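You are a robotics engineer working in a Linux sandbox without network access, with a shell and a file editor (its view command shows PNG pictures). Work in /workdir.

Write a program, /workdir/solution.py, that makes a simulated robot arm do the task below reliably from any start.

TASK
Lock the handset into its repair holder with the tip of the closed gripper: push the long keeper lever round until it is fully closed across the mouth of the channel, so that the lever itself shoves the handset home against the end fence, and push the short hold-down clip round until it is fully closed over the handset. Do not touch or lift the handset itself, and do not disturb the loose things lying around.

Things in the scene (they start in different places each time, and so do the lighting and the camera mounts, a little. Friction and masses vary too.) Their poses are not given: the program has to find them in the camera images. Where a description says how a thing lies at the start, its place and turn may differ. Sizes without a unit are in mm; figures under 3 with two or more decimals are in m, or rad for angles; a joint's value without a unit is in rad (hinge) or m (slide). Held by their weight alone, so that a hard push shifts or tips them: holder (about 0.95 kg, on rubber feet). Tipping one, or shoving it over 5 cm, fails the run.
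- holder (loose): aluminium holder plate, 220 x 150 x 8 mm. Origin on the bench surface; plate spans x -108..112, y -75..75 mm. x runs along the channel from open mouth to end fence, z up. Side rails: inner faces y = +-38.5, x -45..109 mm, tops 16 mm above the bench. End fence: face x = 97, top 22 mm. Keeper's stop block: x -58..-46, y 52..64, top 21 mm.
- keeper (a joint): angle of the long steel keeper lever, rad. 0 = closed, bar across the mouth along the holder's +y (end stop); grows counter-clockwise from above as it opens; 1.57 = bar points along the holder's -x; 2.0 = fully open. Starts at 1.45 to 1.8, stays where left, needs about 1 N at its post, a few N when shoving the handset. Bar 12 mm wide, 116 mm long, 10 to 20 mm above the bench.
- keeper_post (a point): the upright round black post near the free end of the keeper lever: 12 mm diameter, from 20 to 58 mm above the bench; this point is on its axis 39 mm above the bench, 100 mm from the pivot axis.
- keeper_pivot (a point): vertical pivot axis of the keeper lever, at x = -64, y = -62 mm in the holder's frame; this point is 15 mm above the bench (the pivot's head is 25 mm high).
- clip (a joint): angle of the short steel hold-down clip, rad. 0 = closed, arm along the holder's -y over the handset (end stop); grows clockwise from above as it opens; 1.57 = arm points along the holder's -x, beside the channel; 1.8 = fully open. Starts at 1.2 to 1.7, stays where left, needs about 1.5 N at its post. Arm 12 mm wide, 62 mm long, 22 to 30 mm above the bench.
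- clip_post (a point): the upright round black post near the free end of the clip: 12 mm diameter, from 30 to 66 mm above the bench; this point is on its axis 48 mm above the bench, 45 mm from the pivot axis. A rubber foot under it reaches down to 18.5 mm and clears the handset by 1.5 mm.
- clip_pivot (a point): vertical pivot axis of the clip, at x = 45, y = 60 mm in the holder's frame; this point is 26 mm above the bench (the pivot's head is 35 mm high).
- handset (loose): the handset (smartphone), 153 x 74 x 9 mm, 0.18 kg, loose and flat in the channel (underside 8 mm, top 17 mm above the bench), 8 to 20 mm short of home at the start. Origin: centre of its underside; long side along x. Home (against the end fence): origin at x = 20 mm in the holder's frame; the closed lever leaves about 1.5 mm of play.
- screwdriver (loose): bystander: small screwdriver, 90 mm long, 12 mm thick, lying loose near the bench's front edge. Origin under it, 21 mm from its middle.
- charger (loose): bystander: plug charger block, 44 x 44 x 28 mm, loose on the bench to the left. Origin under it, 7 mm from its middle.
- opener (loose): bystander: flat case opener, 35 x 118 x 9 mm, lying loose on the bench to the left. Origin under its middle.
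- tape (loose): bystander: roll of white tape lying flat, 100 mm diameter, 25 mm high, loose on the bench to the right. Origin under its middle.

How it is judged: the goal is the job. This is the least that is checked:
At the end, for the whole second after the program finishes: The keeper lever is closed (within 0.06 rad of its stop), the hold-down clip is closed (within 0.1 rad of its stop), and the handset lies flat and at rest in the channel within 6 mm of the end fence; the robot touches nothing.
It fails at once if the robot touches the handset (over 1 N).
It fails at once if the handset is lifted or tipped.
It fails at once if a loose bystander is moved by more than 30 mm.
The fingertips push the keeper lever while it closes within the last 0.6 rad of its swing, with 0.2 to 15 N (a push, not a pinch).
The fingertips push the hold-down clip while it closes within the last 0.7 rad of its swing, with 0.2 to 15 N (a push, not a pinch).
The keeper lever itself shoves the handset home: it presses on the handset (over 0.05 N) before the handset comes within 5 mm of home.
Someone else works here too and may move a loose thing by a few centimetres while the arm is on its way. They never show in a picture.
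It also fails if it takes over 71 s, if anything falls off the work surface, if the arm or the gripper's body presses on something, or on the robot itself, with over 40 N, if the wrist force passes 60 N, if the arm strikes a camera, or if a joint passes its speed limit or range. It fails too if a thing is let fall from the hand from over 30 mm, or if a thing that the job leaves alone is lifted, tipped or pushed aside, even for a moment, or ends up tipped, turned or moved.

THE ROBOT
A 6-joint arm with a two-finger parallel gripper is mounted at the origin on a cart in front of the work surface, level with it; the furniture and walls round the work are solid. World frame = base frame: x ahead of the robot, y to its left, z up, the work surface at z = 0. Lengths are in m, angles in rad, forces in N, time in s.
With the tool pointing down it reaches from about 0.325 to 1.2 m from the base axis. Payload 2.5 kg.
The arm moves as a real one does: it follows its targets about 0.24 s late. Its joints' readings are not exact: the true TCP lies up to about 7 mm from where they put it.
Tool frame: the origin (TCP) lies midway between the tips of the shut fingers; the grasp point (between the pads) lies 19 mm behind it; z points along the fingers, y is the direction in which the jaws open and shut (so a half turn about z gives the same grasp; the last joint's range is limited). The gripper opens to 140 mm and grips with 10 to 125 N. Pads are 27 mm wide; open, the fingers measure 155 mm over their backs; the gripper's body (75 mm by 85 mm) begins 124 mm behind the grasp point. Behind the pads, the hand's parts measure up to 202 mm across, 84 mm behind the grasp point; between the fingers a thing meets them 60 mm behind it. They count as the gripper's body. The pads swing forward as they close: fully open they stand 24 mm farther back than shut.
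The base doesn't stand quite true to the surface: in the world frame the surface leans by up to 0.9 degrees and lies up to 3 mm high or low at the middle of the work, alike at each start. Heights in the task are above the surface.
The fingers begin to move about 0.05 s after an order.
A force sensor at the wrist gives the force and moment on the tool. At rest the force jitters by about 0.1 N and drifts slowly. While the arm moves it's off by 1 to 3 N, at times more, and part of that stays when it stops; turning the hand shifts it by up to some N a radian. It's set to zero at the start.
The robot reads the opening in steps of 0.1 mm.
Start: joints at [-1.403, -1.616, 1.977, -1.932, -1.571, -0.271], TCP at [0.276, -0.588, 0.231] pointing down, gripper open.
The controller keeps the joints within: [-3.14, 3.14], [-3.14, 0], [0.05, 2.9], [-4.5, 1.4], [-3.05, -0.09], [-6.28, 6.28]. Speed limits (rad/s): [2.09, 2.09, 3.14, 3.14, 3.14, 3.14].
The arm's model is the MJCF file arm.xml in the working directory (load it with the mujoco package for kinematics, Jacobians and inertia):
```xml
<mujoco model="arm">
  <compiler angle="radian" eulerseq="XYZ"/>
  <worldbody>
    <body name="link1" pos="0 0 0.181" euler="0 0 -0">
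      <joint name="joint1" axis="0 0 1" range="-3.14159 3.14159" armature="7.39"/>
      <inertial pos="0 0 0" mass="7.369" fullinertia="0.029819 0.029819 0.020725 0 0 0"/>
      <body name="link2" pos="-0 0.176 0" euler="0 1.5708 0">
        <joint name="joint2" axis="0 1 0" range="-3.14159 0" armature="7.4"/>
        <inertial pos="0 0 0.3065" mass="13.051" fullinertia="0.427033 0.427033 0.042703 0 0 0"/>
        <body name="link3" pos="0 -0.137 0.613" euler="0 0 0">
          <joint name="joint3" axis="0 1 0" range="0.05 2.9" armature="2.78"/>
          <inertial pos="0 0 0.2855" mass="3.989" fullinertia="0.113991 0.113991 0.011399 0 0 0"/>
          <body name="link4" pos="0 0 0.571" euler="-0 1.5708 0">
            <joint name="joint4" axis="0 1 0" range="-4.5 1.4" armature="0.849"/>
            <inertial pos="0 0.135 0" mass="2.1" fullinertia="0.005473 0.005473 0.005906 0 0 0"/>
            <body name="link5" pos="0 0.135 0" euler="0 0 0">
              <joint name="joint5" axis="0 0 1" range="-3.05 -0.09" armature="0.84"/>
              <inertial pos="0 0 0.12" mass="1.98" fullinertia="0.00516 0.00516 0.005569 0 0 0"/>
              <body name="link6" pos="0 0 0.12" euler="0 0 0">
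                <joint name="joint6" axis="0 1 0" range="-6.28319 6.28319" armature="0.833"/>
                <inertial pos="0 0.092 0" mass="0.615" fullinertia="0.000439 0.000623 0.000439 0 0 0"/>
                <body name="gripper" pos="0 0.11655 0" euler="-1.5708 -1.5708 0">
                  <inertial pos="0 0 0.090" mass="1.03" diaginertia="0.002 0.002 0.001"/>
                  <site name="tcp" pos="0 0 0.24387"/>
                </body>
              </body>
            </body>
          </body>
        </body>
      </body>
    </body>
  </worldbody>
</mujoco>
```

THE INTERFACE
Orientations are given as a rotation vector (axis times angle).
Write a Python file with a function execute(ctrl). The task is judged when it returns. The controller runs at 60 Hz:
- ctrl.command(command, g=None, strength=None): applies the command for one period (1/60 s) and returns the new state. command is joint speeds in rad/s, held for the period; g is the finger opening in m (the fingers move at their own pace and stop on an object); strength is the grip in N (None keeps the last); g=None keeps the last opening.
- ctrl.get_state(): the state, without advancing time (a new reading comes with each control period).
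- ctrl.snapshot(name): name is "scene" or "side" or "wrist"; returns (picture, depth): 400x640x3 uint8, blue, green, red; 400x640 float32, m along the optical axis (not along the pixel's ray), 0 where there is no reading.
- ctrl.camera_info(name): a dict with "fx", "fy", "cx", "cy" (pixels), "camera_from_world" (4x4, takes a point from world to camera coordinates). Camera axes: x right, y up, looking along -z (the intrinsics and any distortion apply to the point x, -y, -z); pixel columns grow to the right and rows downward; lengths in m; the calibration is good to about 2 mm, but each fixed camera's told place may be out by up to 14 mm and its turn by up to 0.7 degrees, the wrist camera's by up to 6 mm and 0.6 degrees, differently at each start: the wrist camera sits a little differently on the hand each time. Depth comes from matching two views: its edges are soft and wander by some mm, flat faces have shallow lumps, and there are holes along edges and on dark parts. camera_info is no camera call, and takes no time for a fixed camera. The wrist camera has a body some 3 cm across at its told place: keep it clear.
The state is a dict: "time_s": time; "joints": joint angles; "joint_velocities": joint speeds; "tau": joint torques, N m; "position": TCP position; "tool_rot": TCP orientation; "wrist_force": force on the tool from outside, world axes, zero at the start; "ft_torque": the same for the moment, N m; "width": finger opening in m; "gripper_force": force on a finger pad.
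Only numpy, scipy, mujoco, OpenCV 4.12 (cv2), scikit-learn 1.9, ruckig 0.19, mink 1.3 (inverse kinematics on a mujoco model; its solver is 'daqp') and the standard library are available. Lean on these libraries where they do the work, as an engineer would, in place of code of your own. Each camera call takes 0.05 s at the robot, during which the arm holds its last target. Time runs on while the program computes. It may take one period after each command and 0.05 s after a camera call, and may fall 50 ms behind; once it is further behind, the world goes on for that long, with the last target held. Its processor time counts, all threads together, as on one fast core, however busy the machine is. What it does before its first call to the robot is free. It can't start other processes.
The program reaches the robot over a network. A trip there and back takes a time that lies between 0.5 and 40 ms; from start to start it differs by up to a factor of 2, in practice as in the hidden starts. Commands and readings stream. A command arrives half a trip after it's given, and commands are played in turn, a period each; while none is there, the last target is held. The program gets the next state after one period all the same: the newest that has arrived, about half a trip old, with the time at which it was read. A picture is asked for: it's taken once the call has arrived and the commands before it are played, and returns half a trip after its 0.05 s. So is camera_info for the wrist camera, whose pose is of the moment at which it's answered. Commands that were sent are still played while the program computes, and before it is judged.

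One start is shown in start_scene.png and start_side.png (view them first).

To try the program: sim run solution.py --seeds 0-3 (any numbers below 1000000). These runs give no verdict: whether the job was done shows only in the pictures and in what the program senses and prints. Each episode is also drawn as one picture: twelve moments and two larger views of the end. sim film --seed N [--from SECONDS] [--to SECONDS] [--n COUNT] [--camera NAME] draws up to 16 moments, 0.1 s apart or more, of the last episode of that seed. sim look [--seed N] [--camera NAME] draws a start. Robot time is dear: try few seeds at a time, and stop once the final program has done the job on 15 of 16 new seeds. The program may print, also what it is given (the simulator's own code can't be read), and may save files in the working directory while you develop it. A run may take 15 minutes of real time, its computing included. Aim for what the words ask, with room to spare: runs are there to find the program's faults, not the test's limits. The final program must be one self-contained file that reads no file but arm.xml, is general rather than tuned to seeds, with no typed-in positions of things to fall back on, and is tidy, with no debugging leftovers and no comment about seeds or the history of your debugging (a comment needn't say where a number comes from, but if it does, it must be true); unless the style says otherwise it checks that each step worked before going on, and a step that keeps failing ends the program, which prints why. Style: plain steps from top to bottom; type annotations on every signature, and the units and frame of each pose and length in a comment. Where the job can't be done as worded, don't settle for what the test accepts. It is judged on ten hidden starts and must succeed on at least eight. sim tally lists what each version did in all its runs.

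View /workdir/start_scene.png

View /workdir/start_side.png

```bash
cd /workdir; ls -la; cat arm.xml; sim --help; sim run --help; sim look --help; sim film --help; nproc
```

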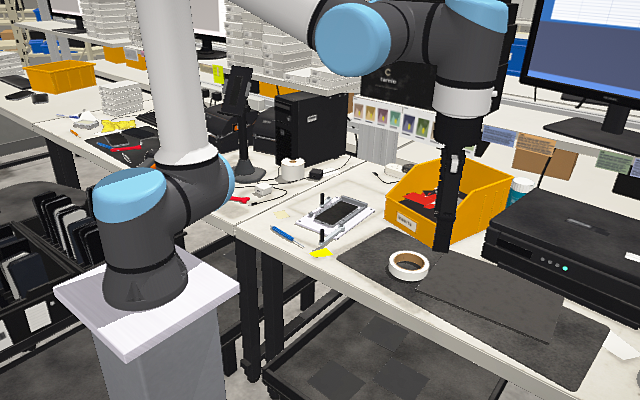

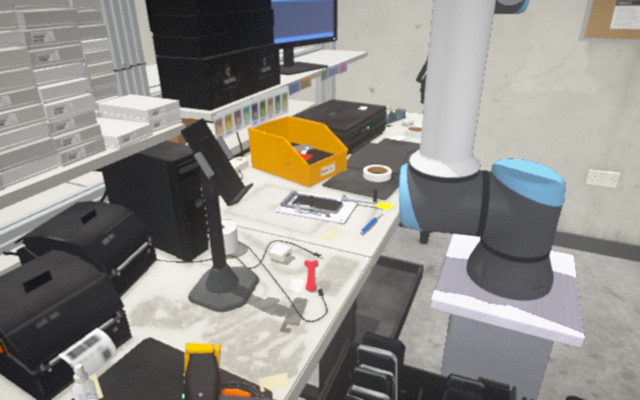

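```text
total 848
drwxr-xr-x  3 agent agent   4096 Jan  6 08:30 .
drwxr-xr-x 23 root  root    4096 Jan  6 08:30 ..
-rw-r--r--  1 agent agent   1916 Jan  1  1970 arm.xml
drwxr-xr-x  2 agent agent   4096 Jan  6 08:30 pics
-rw-r--r--  1 agent agent 426029 Jan  1  1970 start_scene.png
-rw-r--r--  1 agent agent 421532 Jan  1  1970 start_side.png
<mujoco model="arm">
  <compiler angle="radian" eulerseq="XYZ"/>
  <worldbody>
    <body name="link1" pos="0 0 0.181" euler="0 0 -0">
      <joint name="joint1" axis="0 0 1" range="-3.14159 3.14159" armature="7.39"/>
      <inertial pos="0 0 0" mass="7.369" fullinertia="0.029819 0.029819 0.020725 0 0 0"/>
      <body name="link2" pos="-0 0.176 0" euler="0 1.5708 0">
        <joint name="joint2" axis="0 1 0" range="-3.14159 0" armature="7.4"/>
        <inertial pos="0 0 0.3065" mass="13.051" fullinertia="0.427033 0.427033 0.042703 0 0 0"/>
        <body name="link3" pos="0 -0.137 0.613" euler="0 0 0">
          <joint name="joint3" axis="0 1 0" range="0.05 2.9" armature="2.78"/>
          <inertial pos="0 0 0.2855" mass="3.989" fullinertia="0.113991 0.113991 0.011399 0 0 0"/>
          <body name="link4" pos="0 0 0.571" euler="-0 1.5708 0">
            <joint name="joint4" axis="0 1 0" range="-4.5 1.4" armature="0.849"/>
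            <inertial pos="0 0.135 0" mass="2.1" fullinertia="0.005473 0.005473 0.005906 0 0 0"/>
            <body name="link5" pos="0 0.135 0" euler="0 0 0">
              <joint name="joint5" axis="0 0 1" range="-3.05 -0.09" armature="0.84"/>
              <inertial pos="0 0 0.12" mass="1.98" fullinertia="0.00516 0.00516 0.005569 0 0 0"/>
              <body name="link6" pos="0 0 0.12" euler="0 0 0">
                <joint name="joint6" axis="0 1 0" range="-6.28319 6.28319" armature="0.833"/>
                <inertial pos="0 0.092 0" mass="0.615" fullinertia="0.000439 0.000623 0.000439 0 0 0"/>
                <body name="gripper" pos="0 0.11655 0" euler="-1.5708 -1.5708 0">
                  <inertial pos="0 0 0.090" mass="1.03" diaginertia="0.002 0.002 0.001"/>
                  <site name="tcp" pos="0 0 0.24387"/>
                </body>
              </body>
            </body>
          </body>
        </body>
      </body>
    </body>
  </worldbody>
</mujoco>usage: sim [-h] {run,look,film,tally} ...

positional arguments:
  {run,look,film,tally}

options:
  -h, --help            show this help message and exit
usage: sim run [-h] [--seeds SEEDS] [--film] program

positional arguments:
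  program

options:
  -h, --help     show this help message and exit
  --seeds SEEDS
  --film
usage: sim look [-h] [--seed SEED] [--camera CAMERA]

options:
  -h, --help       show this help message and exit
  --seed SEED
  --camera CAMERA
usage: sim film [-h] [--seed SEED] [--from START] [--to STOP] [--n N]
                [--camera CAMERA]

options:
  -h, --help       show this help message and exit
  --seed SEED
  --from START
  --to STOP
  --n N
  --camera CAMERA
4
```

```bash
cd /workdir; for s in 1 2 3; do sim look --seed $s --camera scene; done; sim look --seed 1 --camera wrist; ls pics; sim tally
```

```text
picture: /workdir/pics/look_1.png
picture: /workdir/pics/look_2.png
picture: /workdir/pics/look_3.png
picture: /workdir/pics/look_4.png
look_1.png
look_2.png
look_3.png
look_4.png
no runs yet
```

View /workdir/pics/look_1.png

View /workdir/pics/look_2.png

View /workdir/pics/look_3.png

View /workdir/pics/look_4.png

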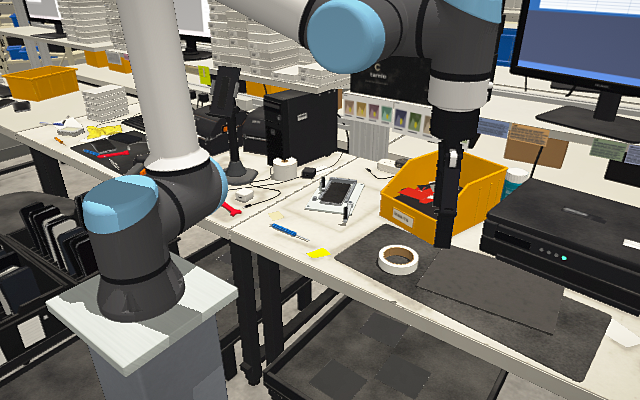

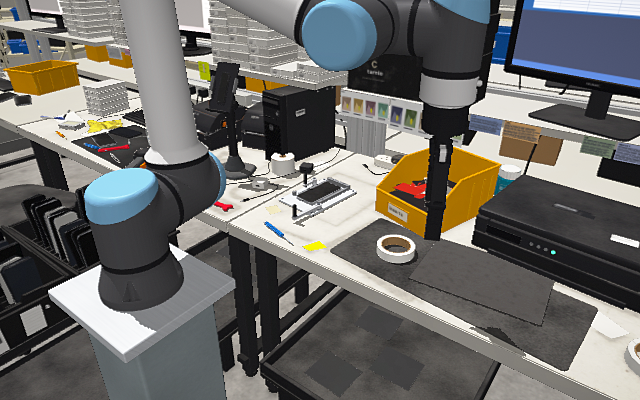

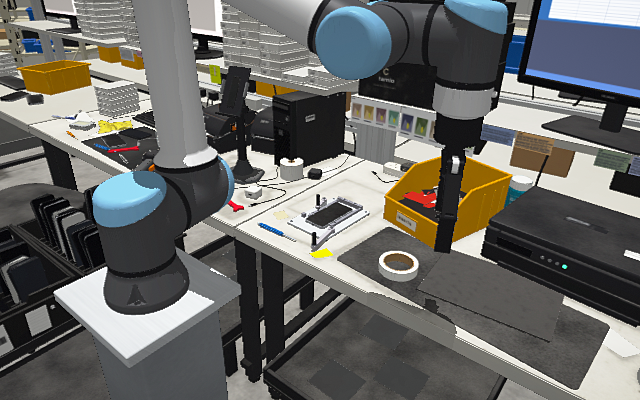

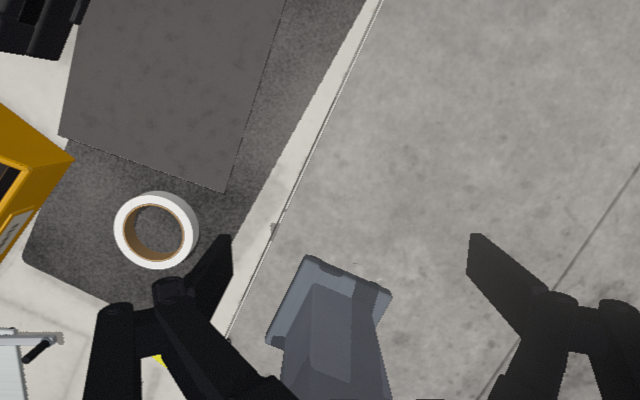

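```bash
cd /workdir; mkdir -p data; cat > probe0.py <<'E'
import numpy as np, pickle
def execute(ctrl):
    s=ctrl.get_state(); print(s)
    d={'state':s}
    for n in ('scene','side','wrist'):
        d[n]=(ctrl.snapshot(n),ctrl.camera_info(n)); print(n,d[n][1])
    for i in range(90): s=ctrl.command(np.zeros(6),g=0.0)
    print(s)
    d['wrist2']=(ctrl.snapshot('wrist'),ctrl.camera_info('wrist'))
    pickle.dump(d,open('data/p0.pkl','wb'))
E
sim run probe0.py --seeds 1; ls data pics
```

```text
seed 1: ran (3.12 s)
  peaks (forces smoothed over 0.04 s; joint_speed as a share of its limit): {'wrist_N': 0.34, 'joint_speed': 0.0}
  printed:
    {'time_s': 0.0, 'joints': array([-1.40299863, -1.61629612,  1.97740147, -1.93190568, -1.57079575,
           -0.27099577]), 'joint_velocities': array([-0.00031648,  0.00045807, -0.00296734,  0.0001882 ,  0.0025304 ,
            0.00264037]), 'tau': array([-6.15461620e-01, -3.93353612e+01, -4.48490952e+01, -4.28012286e+00,
            9.40713206e-03,  6.52575641e-03]), 'position': array([ 0.27615461, -0.58843777,  0.2312109 ]), 'tool_rot': array([ 2.65166537e+00, -1.68471332e+00,  4.87922000e-06]), 'wrist_force': array([0., 0., 0.]), 'ft_torque': array([0.00937852, 0.00625198, 0.00353393]), 'gripper_force': 0.0, 'width': 0.13996799999999998}
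    scene {'fx': 446.0186193340447, 'fy': 446.0186193340447, 'cx': 322.6606566814389, 'cy': 198.4236615717739, 'camera_from_world': array([[ 0.60061892, -0.79944704, -0.01188839, -0.42296359],
           [ 0.36257091,  0.25908436,  0.89521932, -0.22495643],
           [-0.71260034, -0.54199605,  0.44546721, -1.03865555],
           [ 0.        ,  0.        ,  0.        ,  1.        ]])}
    side {'fx': 435.6833972292285, 'fy': 435.6833972292285, 'cx': 320.26193876588377, 'cy': 194.68546285302574, 'camera_from_world': array([[-0.91978554, -0.39220797, -0.01294089,  0.42086518],
           [ 0.16138629, -0.40812225,  0.89854922, -0.18750521],
           [-0.35769963,  0.8243841 ,  0.43868193, -1.06324654],
           [ 0.        ,  0.        ,  0.        ,  1.        ]])}
    wrist {'fx': 359.57058650308255, 'fy': 359.57058650308255, 'cx': 320.2106299353936, 'cy': 196.51872042208487, 'camera_from_world': array([[-9.05710586e-01, -4.23896402e-01,  4.18164792e-04,
             2.12331562e-02],
           [ 4.10060049e-01, -8.76396525e-01, -2.52546802e-01,
            -5.96204695e-01],
           [ 1.07420159e-01, -2.28562839e-01,  9.67584590e-01,
            -6.26991237e-01],
           [ 0.00000000e+00,  0.00000000e+00,  0.00000000e+00,
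             1.00000000e+00]])}
    {'time_s': 1.7167, 'joints': array([-1.40300526, -1.61629892,  1.97741741, -1.9318907 , -1.57079067,
           -0.27099869]), 'joint_velocities': array([-8.38169381e-06, -8.95952432e-04, -4.26577491e-03,  2.12844369e-03,
           -1.10712719e-03, -2.18995001e-04]), 'tau': array([-6.24410752e-01, -3.93602117e+01, -4.48571248e+01, -4.27554652e+00,
            4.89964416e-03, -3.61267965e-03]), 'position': array([ 0.2761501 , -0.588425  ,  0.23120043]), 'tool_rot': array([-2.65164611e+00,  1.68470798e+00,  1.87788271e-05]), 'wrist_force': array([0.03715144, 0.04376876, 0.08884942]), 'ft_torque': array([ 0.00191439,  0.00264857, -0.00408395]), 'gripper_force': 0.0, 'width': 0.0}
seed 1 drawn, picture: /workdir/pics/film_1_1.png
1 run
data:
p0.pkl

pics:
film_1_1.png
look_1.png
look_2.png
look_3.png
look_4.png
```

```bash
cd /workdir; cat > v0.py <<'E'
import pickle,numpy as np,cv2
from scipy.spatial.transform import Rotation as R
np.set_printoptions(precision=4,suppress=True)
d=pickle.load(open('data/p0.pkl','rb'))
def cloud(dep,info):
    v,u=np.mgrid[:400,:640]
    p=np.stack([(u-info['cx'])/info['fx']*dep,-(v-info['cy'])/info['fy']*dep,-dep],-1)
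    T=np.linalg.inv(info['camera_from_world']); return p@T[:3,:3].T+T[:3,3]
s=d['state'];Tt=np.eye(4);Tt[:3,:3]=R.from_rotvec(s['tool_rot']).as_matrix();Tt[:3,3]=s['position']
print(Tt); print(np.linalg.inv(Tt)@np.linalg.inv(d['wrist'][1]['camera_from_world']))
outs=[]
for n in ('scene','side'):
    (im,dep),info=d[n]; print(np.linalg.inv(info['camera_from_world'])[:3,3])
    P=cloud(dep,info)[dep>0];C=im[dep>0]
    o=np.argsort(P[:,2]);P=P[o];C=C[o]
    m=(P[:,2]>-.05)&(P[:,2]<.7);P=P[m];C=C[m]
    a=np.zeros((700,700,3),np.uint8);h=a.copy()
    col=cv2.applyColorMap(np.clip(P[:,2]/.6*255,0,255).astype(np.uint8)[:,None],cv2.COLORMAP_JET)[:,0]
    for p,c,k in zip(P,C,col):
        q=(int(350-p[1]*500),int(650-p[0]*500))
        cv2.circle(a,q,1,c.tolist(),-1);cv2.circle(h,q,1,k.tolist(),-1)
    for I in (a,h):
      for x in np.arange(0,1.3,.2): cv2.putText(I,'%.1f'%x,(0,int(650-x*500)),0,.4,(0,255,0))
      for y in np.arange(-.6,.7,.2): cv2.putText(I,'%.1f'%y,(int(350-y*500),690),0,.4,(0,255,0))
    outs.append(np.hstack([a,h]))
cv2.imwrite('data/top.png',np.vstack(outs))
(im,dep),_=d['wrist2']
cv2.imwrite('data/w.png',np.hstack([im,cv2.applyColorMap(np.clip(dep*255/.8,0,255).astype(np.uint8),cv2.COLORMAP_JET)]))
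E
python3 v0.py
```

View /workdir/data/top.png

View /workdir/data/w.png

```text
[[ 0.4248 -0.9053  0.      0.2762]
 [-0.9053 -0.4248 -0.     -0.5884]
 [ 0.      0.     -1.      0.2312]
 [ 0.      0.      0.      1.    ]]
[[-0.0011  0.9676  0.2526  0.0852]
 [ 1.      0.0011 -0.0001 -0.0207]
 [-0.0004  0.2526 -0.9676 -0.2249]
 [ 0.      0.      0.      1.    ]]
[-0.4045 -0.8428  0.659 ]
[0.037  0.9651 0.6404]
```

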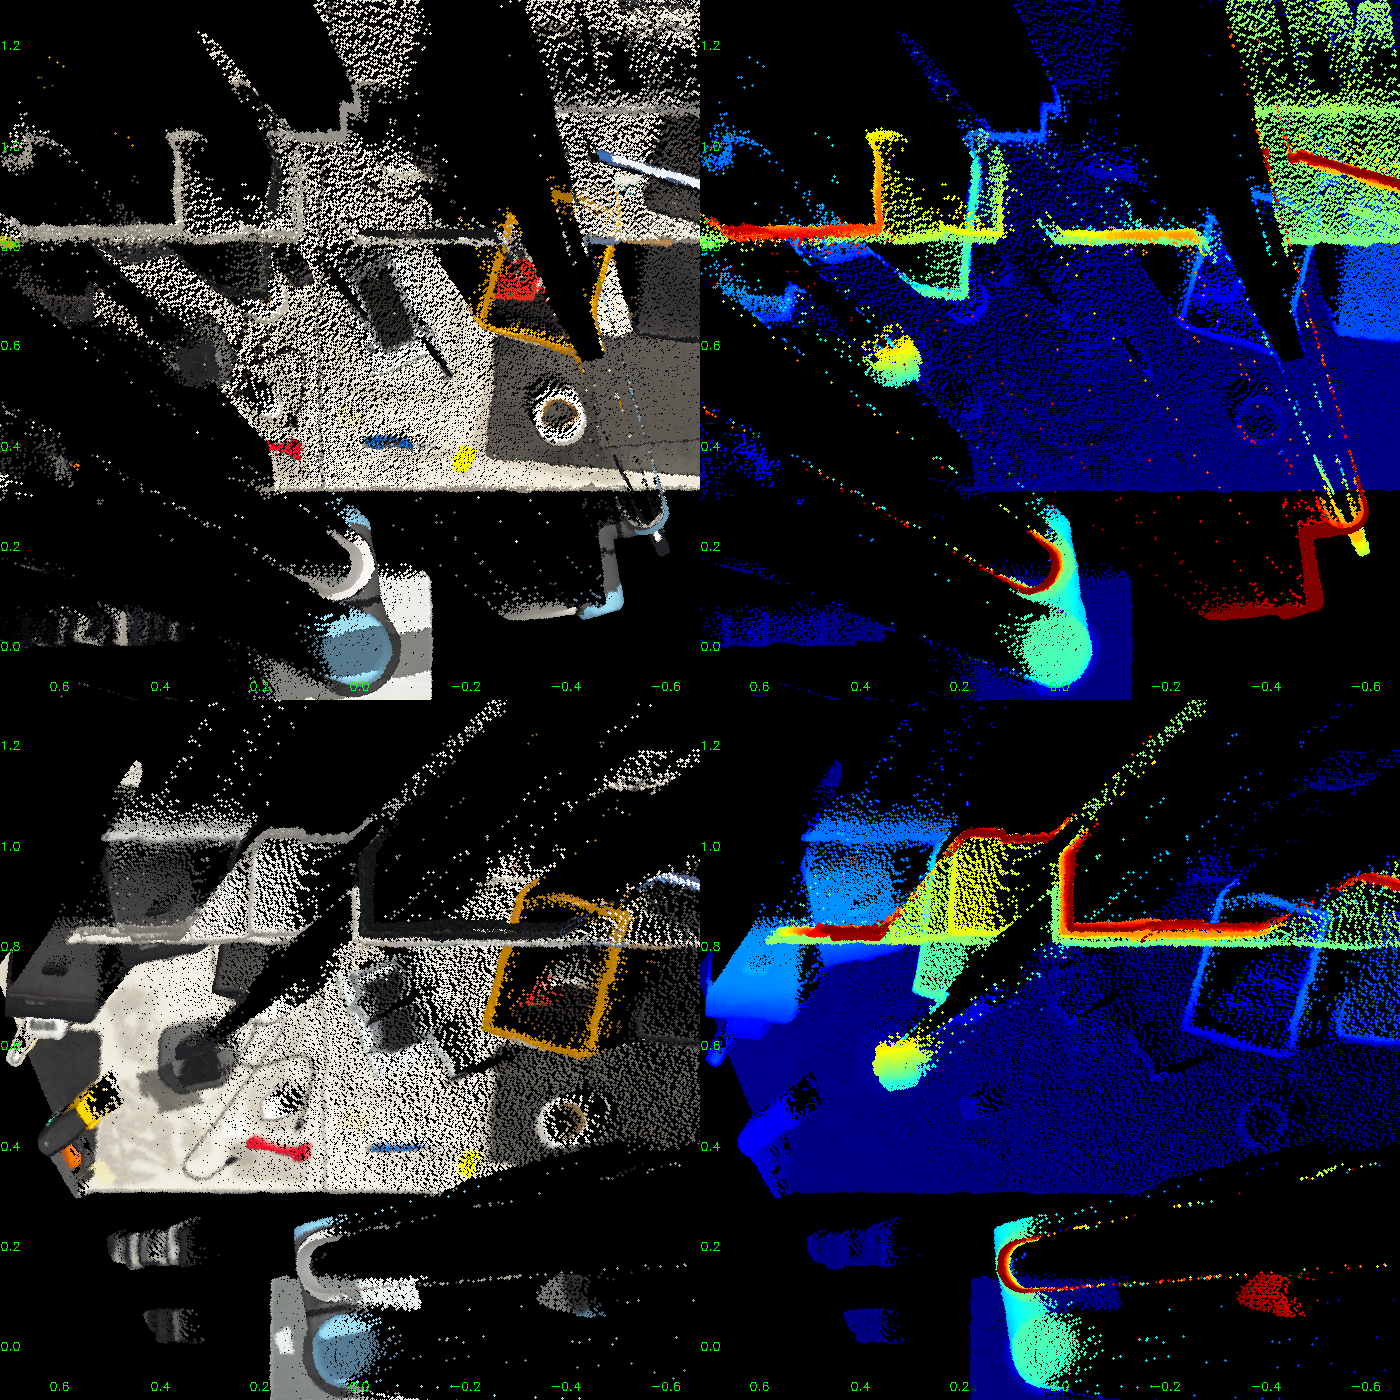

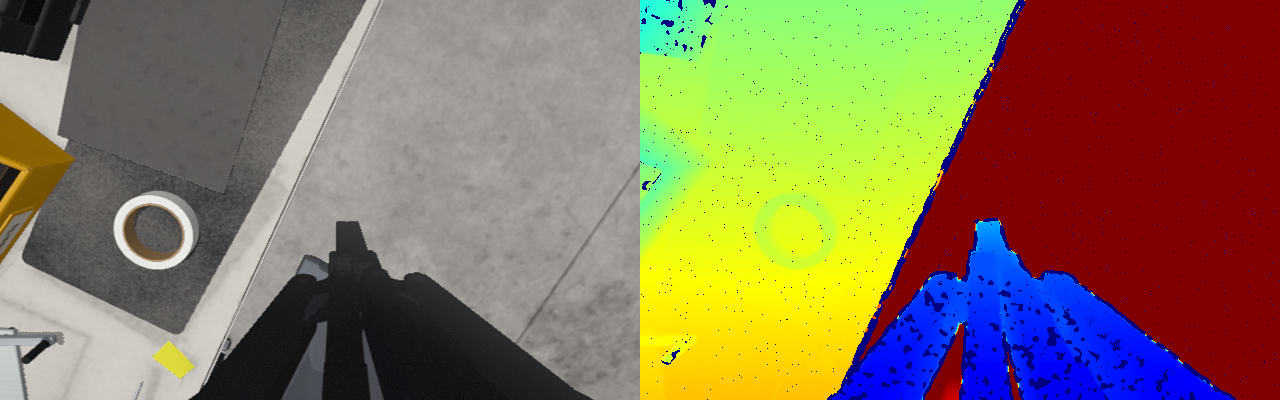

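```bash
cd /workdir; cat > probe1.py <<'E'
import numpy as np, pickle, mujoco, mink, time, glob
from ruckig import Ruckig, InputParameter, Trajectory
from scipy.spatial.transform import Rotation as R
model=mujoco.MjModel.from_xml_path('arm.xml'); cfg=mink.Configuration(model)
task=mink.FrameTask('tcp','site',1.0,1.0)
def down(yaw): return (R.from_euler('z',yaw)*R.from_euler('x',np.pi)).as_matrix()
def ik(q,p,Rm):
    cfg.update(q); task.set_target(mink.SE3.from_rotation_and_translation(mink.SO3.from_matrix(Rm),np.array(p)))
    for i in range(20):
        v=mink.solve_ik(cfg,[task],1.0,'daqp',1e-6); cfg.integrate_inplace(v,1.0)
        if abs(v).max()<1e-6: break
    return cfg.q.copy()
def execute(ctrl):
    s=ctrl.get_state(); q=s['joints'].copy(); d={'views':[],'log':[]}
    for n in ('scene','side'): d[n]=(ctrl.snapshot(n),ctrl.camera_info(n))
    def go(q1,g):
        nonlocal q
        i=InputParameter(6); i.current_position=q; i.target_position=q1; i.max_velocity=[.9,.9,.9,1.5,1.5,2.]; i.max_acceleration=[2.]*5+[4.]; i.max_jerk=[10.]*6
        t=Trajectory(6); Ruckig(6).calculate(i,t)
        for k in range(int(t.duration*60)+2+45):
            qn=np.array(t.at_time(min((k+1)/60,t.duration))[0]); s=ctrl.command((qn-q)*60,g=g); q=qn
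            d['log'].append((q.copy(),s))
        return s
    def snap():
        d['views'].append((ctrl.snapshot('wrist'),ctrl.camera_info('wrist'),ctrl.get_state()))
    seed=q+[1.1,0,0,0,0,np.pi]
    for p,yaw,g in [((.6,-.04,.2),np.pi,.14),((.6,-.04,.11),np.pi,.14),((.6,-.04,.11),np.pi,0),((.6,-.1,.11),np.pi/2,0),((.68,0,.11),np.pi,0)]:
        seed=ik(seed,p,down(yaw)); s=go(seed,g); snap(); print(s['time_s'],s['position'],s['wrist_force'],s['joints']-q)
    pickle.dump(d,open('data/p1_%d.pkl'%(abs(d['scene'][1]['fx'])*1000),'wb'))
E
sim run probe1.py --seeds 1-3; ls data
cat > v1.py <<'E'
import pickle,numpy as np,cv2,glob
for k,f in enumerate(sorted(glob.glob('data/p1_*'))):
    d=pickle.load(open(f,'rb')); rows=[]
    for (im,dep),info,s in d['views']:
        v,u=np.mgrid[:400,:640]
        p=np.stack([(u-info['cx'])/info['fx']*dep,-(v-info['cy'])/info['fy']*dep,-dep],-1)
        T=np.linalg.inv(info['camera_from_world']); z=(p@T[:3,:3].T+T[:3,3])[...,2]
        c=cv2.applyColorMap(np.clip((z+.01)/.07*255,0,255).astype(np.uint8),cv2.COLORMAP_TURBO);c[dep==0]=0
        rows.append(np.hstack([im,c]))
    cv2.imwrite('data/v%d.png'%k,np.vstack(rows))
E
python3 v1.py
```

View /workdir/data/v0.png

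```text
seed 1: ran (12.35 s)
  peaks (forces smoothed over 0.04 s; joint_speed as a share of its limit): {'wrist_N': 1.5, 'joint_speed': 0.63}
  printed:
    3.3333 [ 0.60000337 -0.04003034  0.20001937] [-3.63170568  1.43554527 -0.01464327] [-3.80198069e-05 -4.99787253e-06 -1.79894937e-05  1.35070494e-05
     -1.24337310e-05 -7.24887486e-05]
    5.0333 [ 0.6000007  -0.04000473  0.11002889] [-3.64134432  1.47387602  0.15737502] [-3.21866062e-06 -2.23682640e-05 -2.76365142e-05  5.72200227e-05
     -4.12411475e-06 -2.06046704e-06]
    5.9083 [ 0.59999922 -0.04000727  0.11000647] [-3.64263506  1.50932044  0.12617557] [-6.64637199e-07  2.40889271e-06 -3.61066492e-06  6.89145881e-06
     -1.62493502e-05  2.62134178e-06]
    8.45 [ 0.60000283 -0.09999678  0.11001432] [-1.70066321  4.37501454  0.07454738] [ 1.30968012e-05 -9.35693504e-06 -4.50604174e-06  3.10758037e-06
     -8.62028013e-06 -7.47808116e-05]
    10.95 [ 6.79991648e-01 -1.30510643e-05  1.10004475e-01] [-3.47965299  1.54356962  0.10824432] [-2.38578658e-05 -1.16387954e-05  1.69146025e-05  3.86608519e-08
      4.98121925e-06  6.13237178e-05]
seed 2: ran (12.36 s)
  peaks (forces smoothed over 0.04 s; joint_speed as a share of its limit): {'wrist_N': 1.49, 'joint_speed': 0.63}
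  printed:
    3.3333 [ 0.6000134  -0.04003775  0.20002003] [-1.39698237 -0.33859071  0.03473252] [-5.95000169e-05  3.60171049e-06 -2.44998368e-05  1.68344452e-06
      1.24253209e-05 -7.09269972e-05]
    5.0417 [ 0.60000456 -0.04000631  0.1100385 ] [-1.3997808  -0.26355654 -0.05045821] [-1.86730576e-05 -3.84225343e-05 -2.83563264e-05  5.76379211e-05
      2.02108282e-05 -2.89539380e-06]
    5.9167 [ 0.6000095  -0.04001494  0.11001582] [-1.2614261  -0.22687592  0.22074565] [-1.79761152e-05 -4.42855555e-06 -1.04040465e-05 -4.72635840e-06
      1.52628578e-06 -2.65098704e-05]
    8.45 [ 0.5999975  -0.10000122  0.11000958] [-1.18870193  0.96992173  0.04266799] [-3.74317381e-06 -1.21724196e-05  7.61644426e-06 -3.33629206e-06
      1.05887055e-06 -7.34500221e-05]
    10.9583 [ 6.80001247e-01 -1.91281702e-05  1.10015696e-01] [-1.29485564 -0.47025254 -0.09964215] [-3.19501753e-05 -2.23977414e-05  1.34616090e-05 -1.74757687e-05
      1.02562521e-05  4.73632988e-05]
seed 3: ran (12.4 s)
  peaks (forces smoothed over 0.04 s; joint_speed as a share of its limit): {'wrist_N': 1.5, 'joint_speed': 0.63}
  printed:
    3.3333 [ 0.60000571 -0.04004809  0.20002255] [-0.13306797 -1.43445547 -0.23694932] [-5.91214402e-05 -5.16823624e-06 -2.13103234e-05  5.67264442e-06
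     -2.25453251e-05 -6.68712419e-05]
    5.05 [ 0.60001413 -0.04001056  0.11004156] [-0.39547064 -1.05451133 -0.22214214] [ 5.54432140e-06 -2.65320152e-05 -4.14251740e-05  3.94123747e-05
     -2.01252334e-05  1.34562438e-06]
    5.9333 [ 0.59999827 -0.04000538  0.11000809] [-0.19447873 -0.90092998 -0.2042938 ] [ 9.28505940e-07 -4.24904362e-06  9.05935423e-07  3.16953772e-06
     -1.48178895e-05  2.31735809e-06]
    8.4833 [ 0.60000135 -0.10000162  0.11001256] [-1.17732099 -0.83393978 -0.38661072] [ 8.21149208e-06 -7.12282910e-06 -3.13968761e-06  2.30187558e-07
     -1.45816104e-05 -8.59254197e-05]
    11.0 [ 6.79980496e-01 -3.60508117e-05  1.10001296e-01] [-0.15571285 -1.27844191 -0.31342379] [-4.61598922e-05 -1.77502572e-05  2.81925119e-05  4.29198928e-06
     -2.39506356e-05  5.00530844e-05]
seed 1 drawn, picture: /workdir/pics/film_4_1.png
seed 2 drawn, picture: /workdir/pics/film_4_2.png
seed 3 drawn, picture: /workdir/pics/film_4_3.png
3 run
p0.pkl
p1_446018.pkl
top.png
w.png
```

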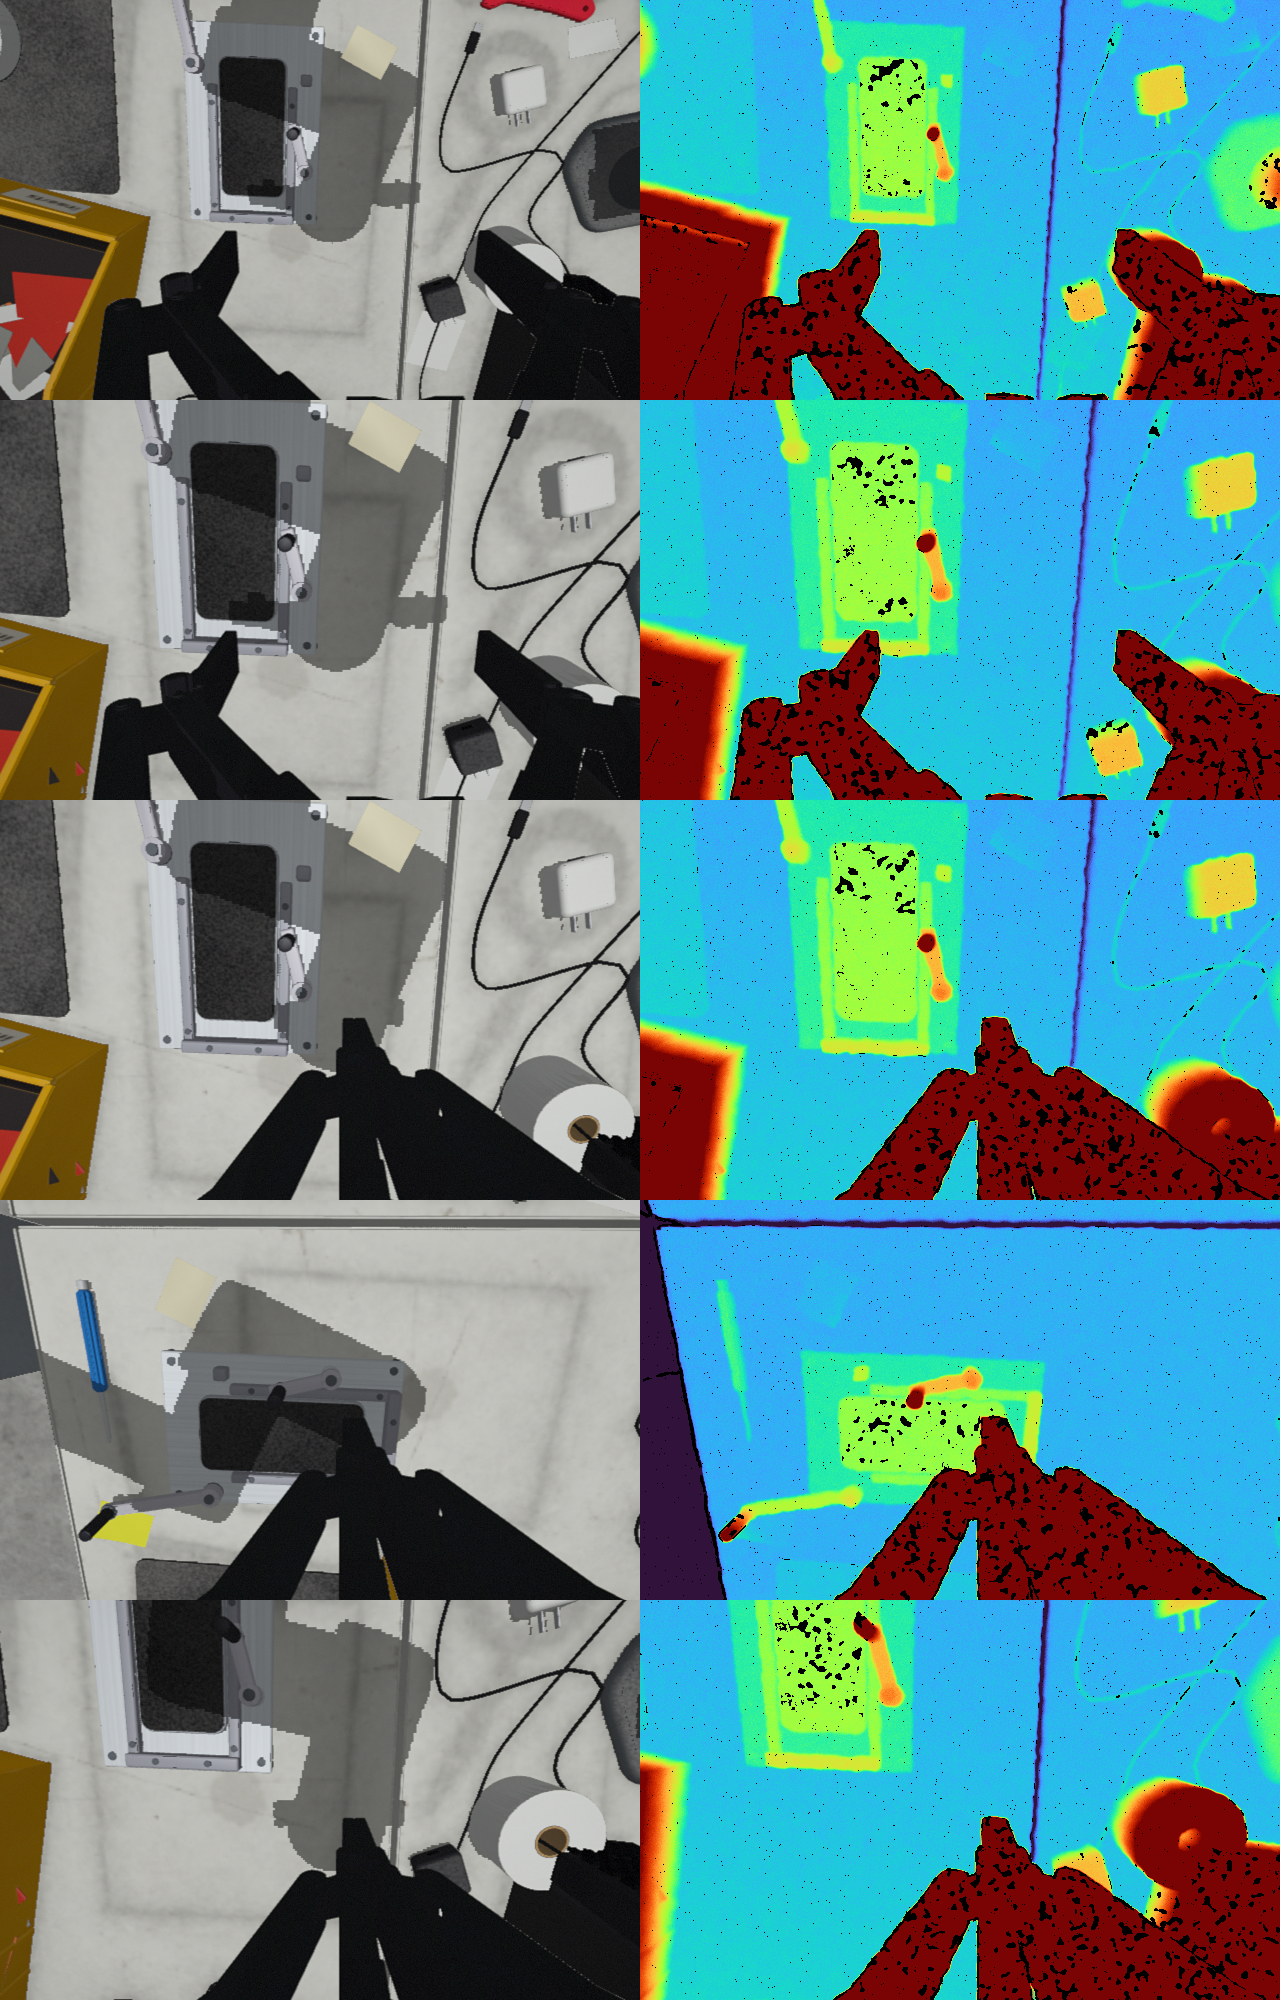

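```bash
cd /workdir; cat > v2.py <<'E'
import pickle,numpy as np,cv2,glob
from scipy.spatial.transform import Rotation as R
np.set_printoptions(precision=4,suppress=True,linewidth=150)
d=pickle.load(open(glob.glob('data/p1_*')[0],'rb'))
for (im,dep),info,s in d['views']:
    Tt=np.eye(4);Tt[:3,:3]=R.from_rotvec(s['tool_rot']).as_matrix();Tt[:3,3]=s['position']
    C=np.linalg.inv(Tt)@np.linalg.inv(info['camera_from_world']);print(C[:3,3],R.from_matrix(C[:3,:3]).as_rotvec())
v,u=np.mgrid[:400,:640]
p=np.stack([(u-info['cx'])/info['fx']*dep,-(v-info['cy'])/info['fy']*dep,-dep],-1)@C[:3,:3].T+C[:3,3]
print(list(info.keys()))
print((p[212:262:2,354]*1000).round(1)); print((p[224,338:372]*1000).round(1))
import matplotlib; matplotlib.use('Agg'); import matplotlib.pyplot as plt
f,a=plt.subplots(2,3,figsize=(18,12));a=a.ravel()
m=(dep>0)&(p[...,2]<.04)&(p[...,2]>-.15);P=p[m]*1000
a[0].scatter(P[:,0],P[:,2],s=1);a[1].scatter(P[:,1],P[:,2],s=1,c=P[:,0]);a[0].axis('equal');a[1].axis('equal');a[0].grid();a[1].grid()
a[2].imshow(np.clip(im[200:290,310:400,::-1]*2.,0,255).astype(np.uint8))
L=d['log'];t=np.array([s['time_s'] for q,s in L]);a[3].plot(t[:200],[q[0] for q,s in L][:200]);a[3].plot(t[:200],[s['joints'][0] for q,s in L][:200])
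a[4].plot(t,[s['wrist_force'] for q,s in L]);a[5].plot(t[1:200],np.diff([q[0] for q,s in L][:200])*60);a[5].plot(t[:200],[s['joint_velocities'][0] for q,s in L][:200])
plt.savefig('data/a.png',dpi=80)
E
python3 v2.py
```

View /workdir/data/a.png

```text
[ 0.0852 -0.0207 -0.2249] [2.0841 2.0864 0.2674]
[ 0.0852 -0.0207 -0.2249] [2.0841 2.0864 0.2674]
[ 0.0852 -0.0207 -0.2249] [2.0841 2.0864 0.2674]
[ 0.0852 -0.0207 -0.2249] [2.0841 2.0864 0.2674]
[ 0.0852 -0.0207 -0.2249] [2.0841 2.0864 0.2674]
['fx', 'fy', 'cx', 'cy', 'camera_from_world']
[[ -15.1   11.4  101.3]
 [ -17.3   11.5  102. ]
 [  -9.7    8.6   71.9]
 [  11.6    1.6    1. ]
 [  14.     0.6  -10.3]
 [  14.6    0.   -15.9]
 [  14.2   -0.2  -18.5]
 [  13.6   -0.4  -20.4]
 [  13.4   -0.6  -23.7]
 [  85.2  -20.7 -224.9]
 [  13.9   -1.4  -31.8]
 [  14.3   -1.8  -35.9]
 [  14.2   -2.1  -38.8]
 [  14.4   -2.4  -42.4]
 [  13.9   -2.5  -44.1]
 [  14.1   -2.8  -47.5]
 [  14.6   -3.2  -51.4]
 [  14.6   -3.5  -54.2]
 [  17.6   -4.4  -63.9]
 [  20.2   -5.2  -72.3]
 [  20.    -5.4  -74.2]
 [  19.6   -5.5  -75.5]
 [  18.3   -5.4  -74.8]
 [  17.4   -5.4  -74.9]
 [  16.3   -5.4  -74.5]]
[[ -27.    -3.6  100.9]
 [ -26.8   -2.7  100.5]
 [ -24.3   -2.2   93.3]
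 [  85.2  -20.7 -224.9]
 [  85.2  -20.7 -224.9]
 [   8.1   -5.7   -1. ]
 [  12.6   -5.9  -13.9]
 [  85.2  -20.7 -224.9]
 [  85.2  -20.7 -224.9]
 [  85.2  -20.7 -224.9]
 [  85.2  -20.7 -224.9]
 [  85.2  -20.7 -224.9]
 [  13.8   -2.5  -17.4]
 [  13.6   -1.9  -16.8]
 [  13.8   -1.3  -17.6]
 [  13.9   -0.7  -17.7]
 [  14.2   -0.2  -18.5]
 [  13.5    0.6  -16.5]
 [  13.3    1.3  -16.1]
 [  13.6    1.8  -16.9]
 [  13.7    2.4  -17.3]
 [  14.1    2.8  -18.5]
 [  13.7    3.6  -17.3]
 [  13.4    4.3  -16.4]
 [  13.7    4.8  -17.1]
 [  13.6    5.5  -16.9]
 [  13.5    6.1  -16.7]
 [  12.9    6.9  -15. ]
 [   9.8    8.8   -5.8]
 [  85.2  -20.7 -224.9]
 [  85.2  -20.7 -224.9]
 [  85.2  -20.7 -224.9]
 [ -25.7   26.4   97. ]
 [ -27.2   28.   101.4]]
Traceback (most recent call last):
  File "/workdir/v2.py", line 12, in <module>
    import matplotlib; matplotlib.use('Agg'); import matplotlib.pyplot as plt
    ^^^^^^^^^^^^^^^^^
ModuleNotFoundError: No module named 'matplotlib'
```

```text
The path /workdir/data/a.png does not exist. Please provide a valid path.
```

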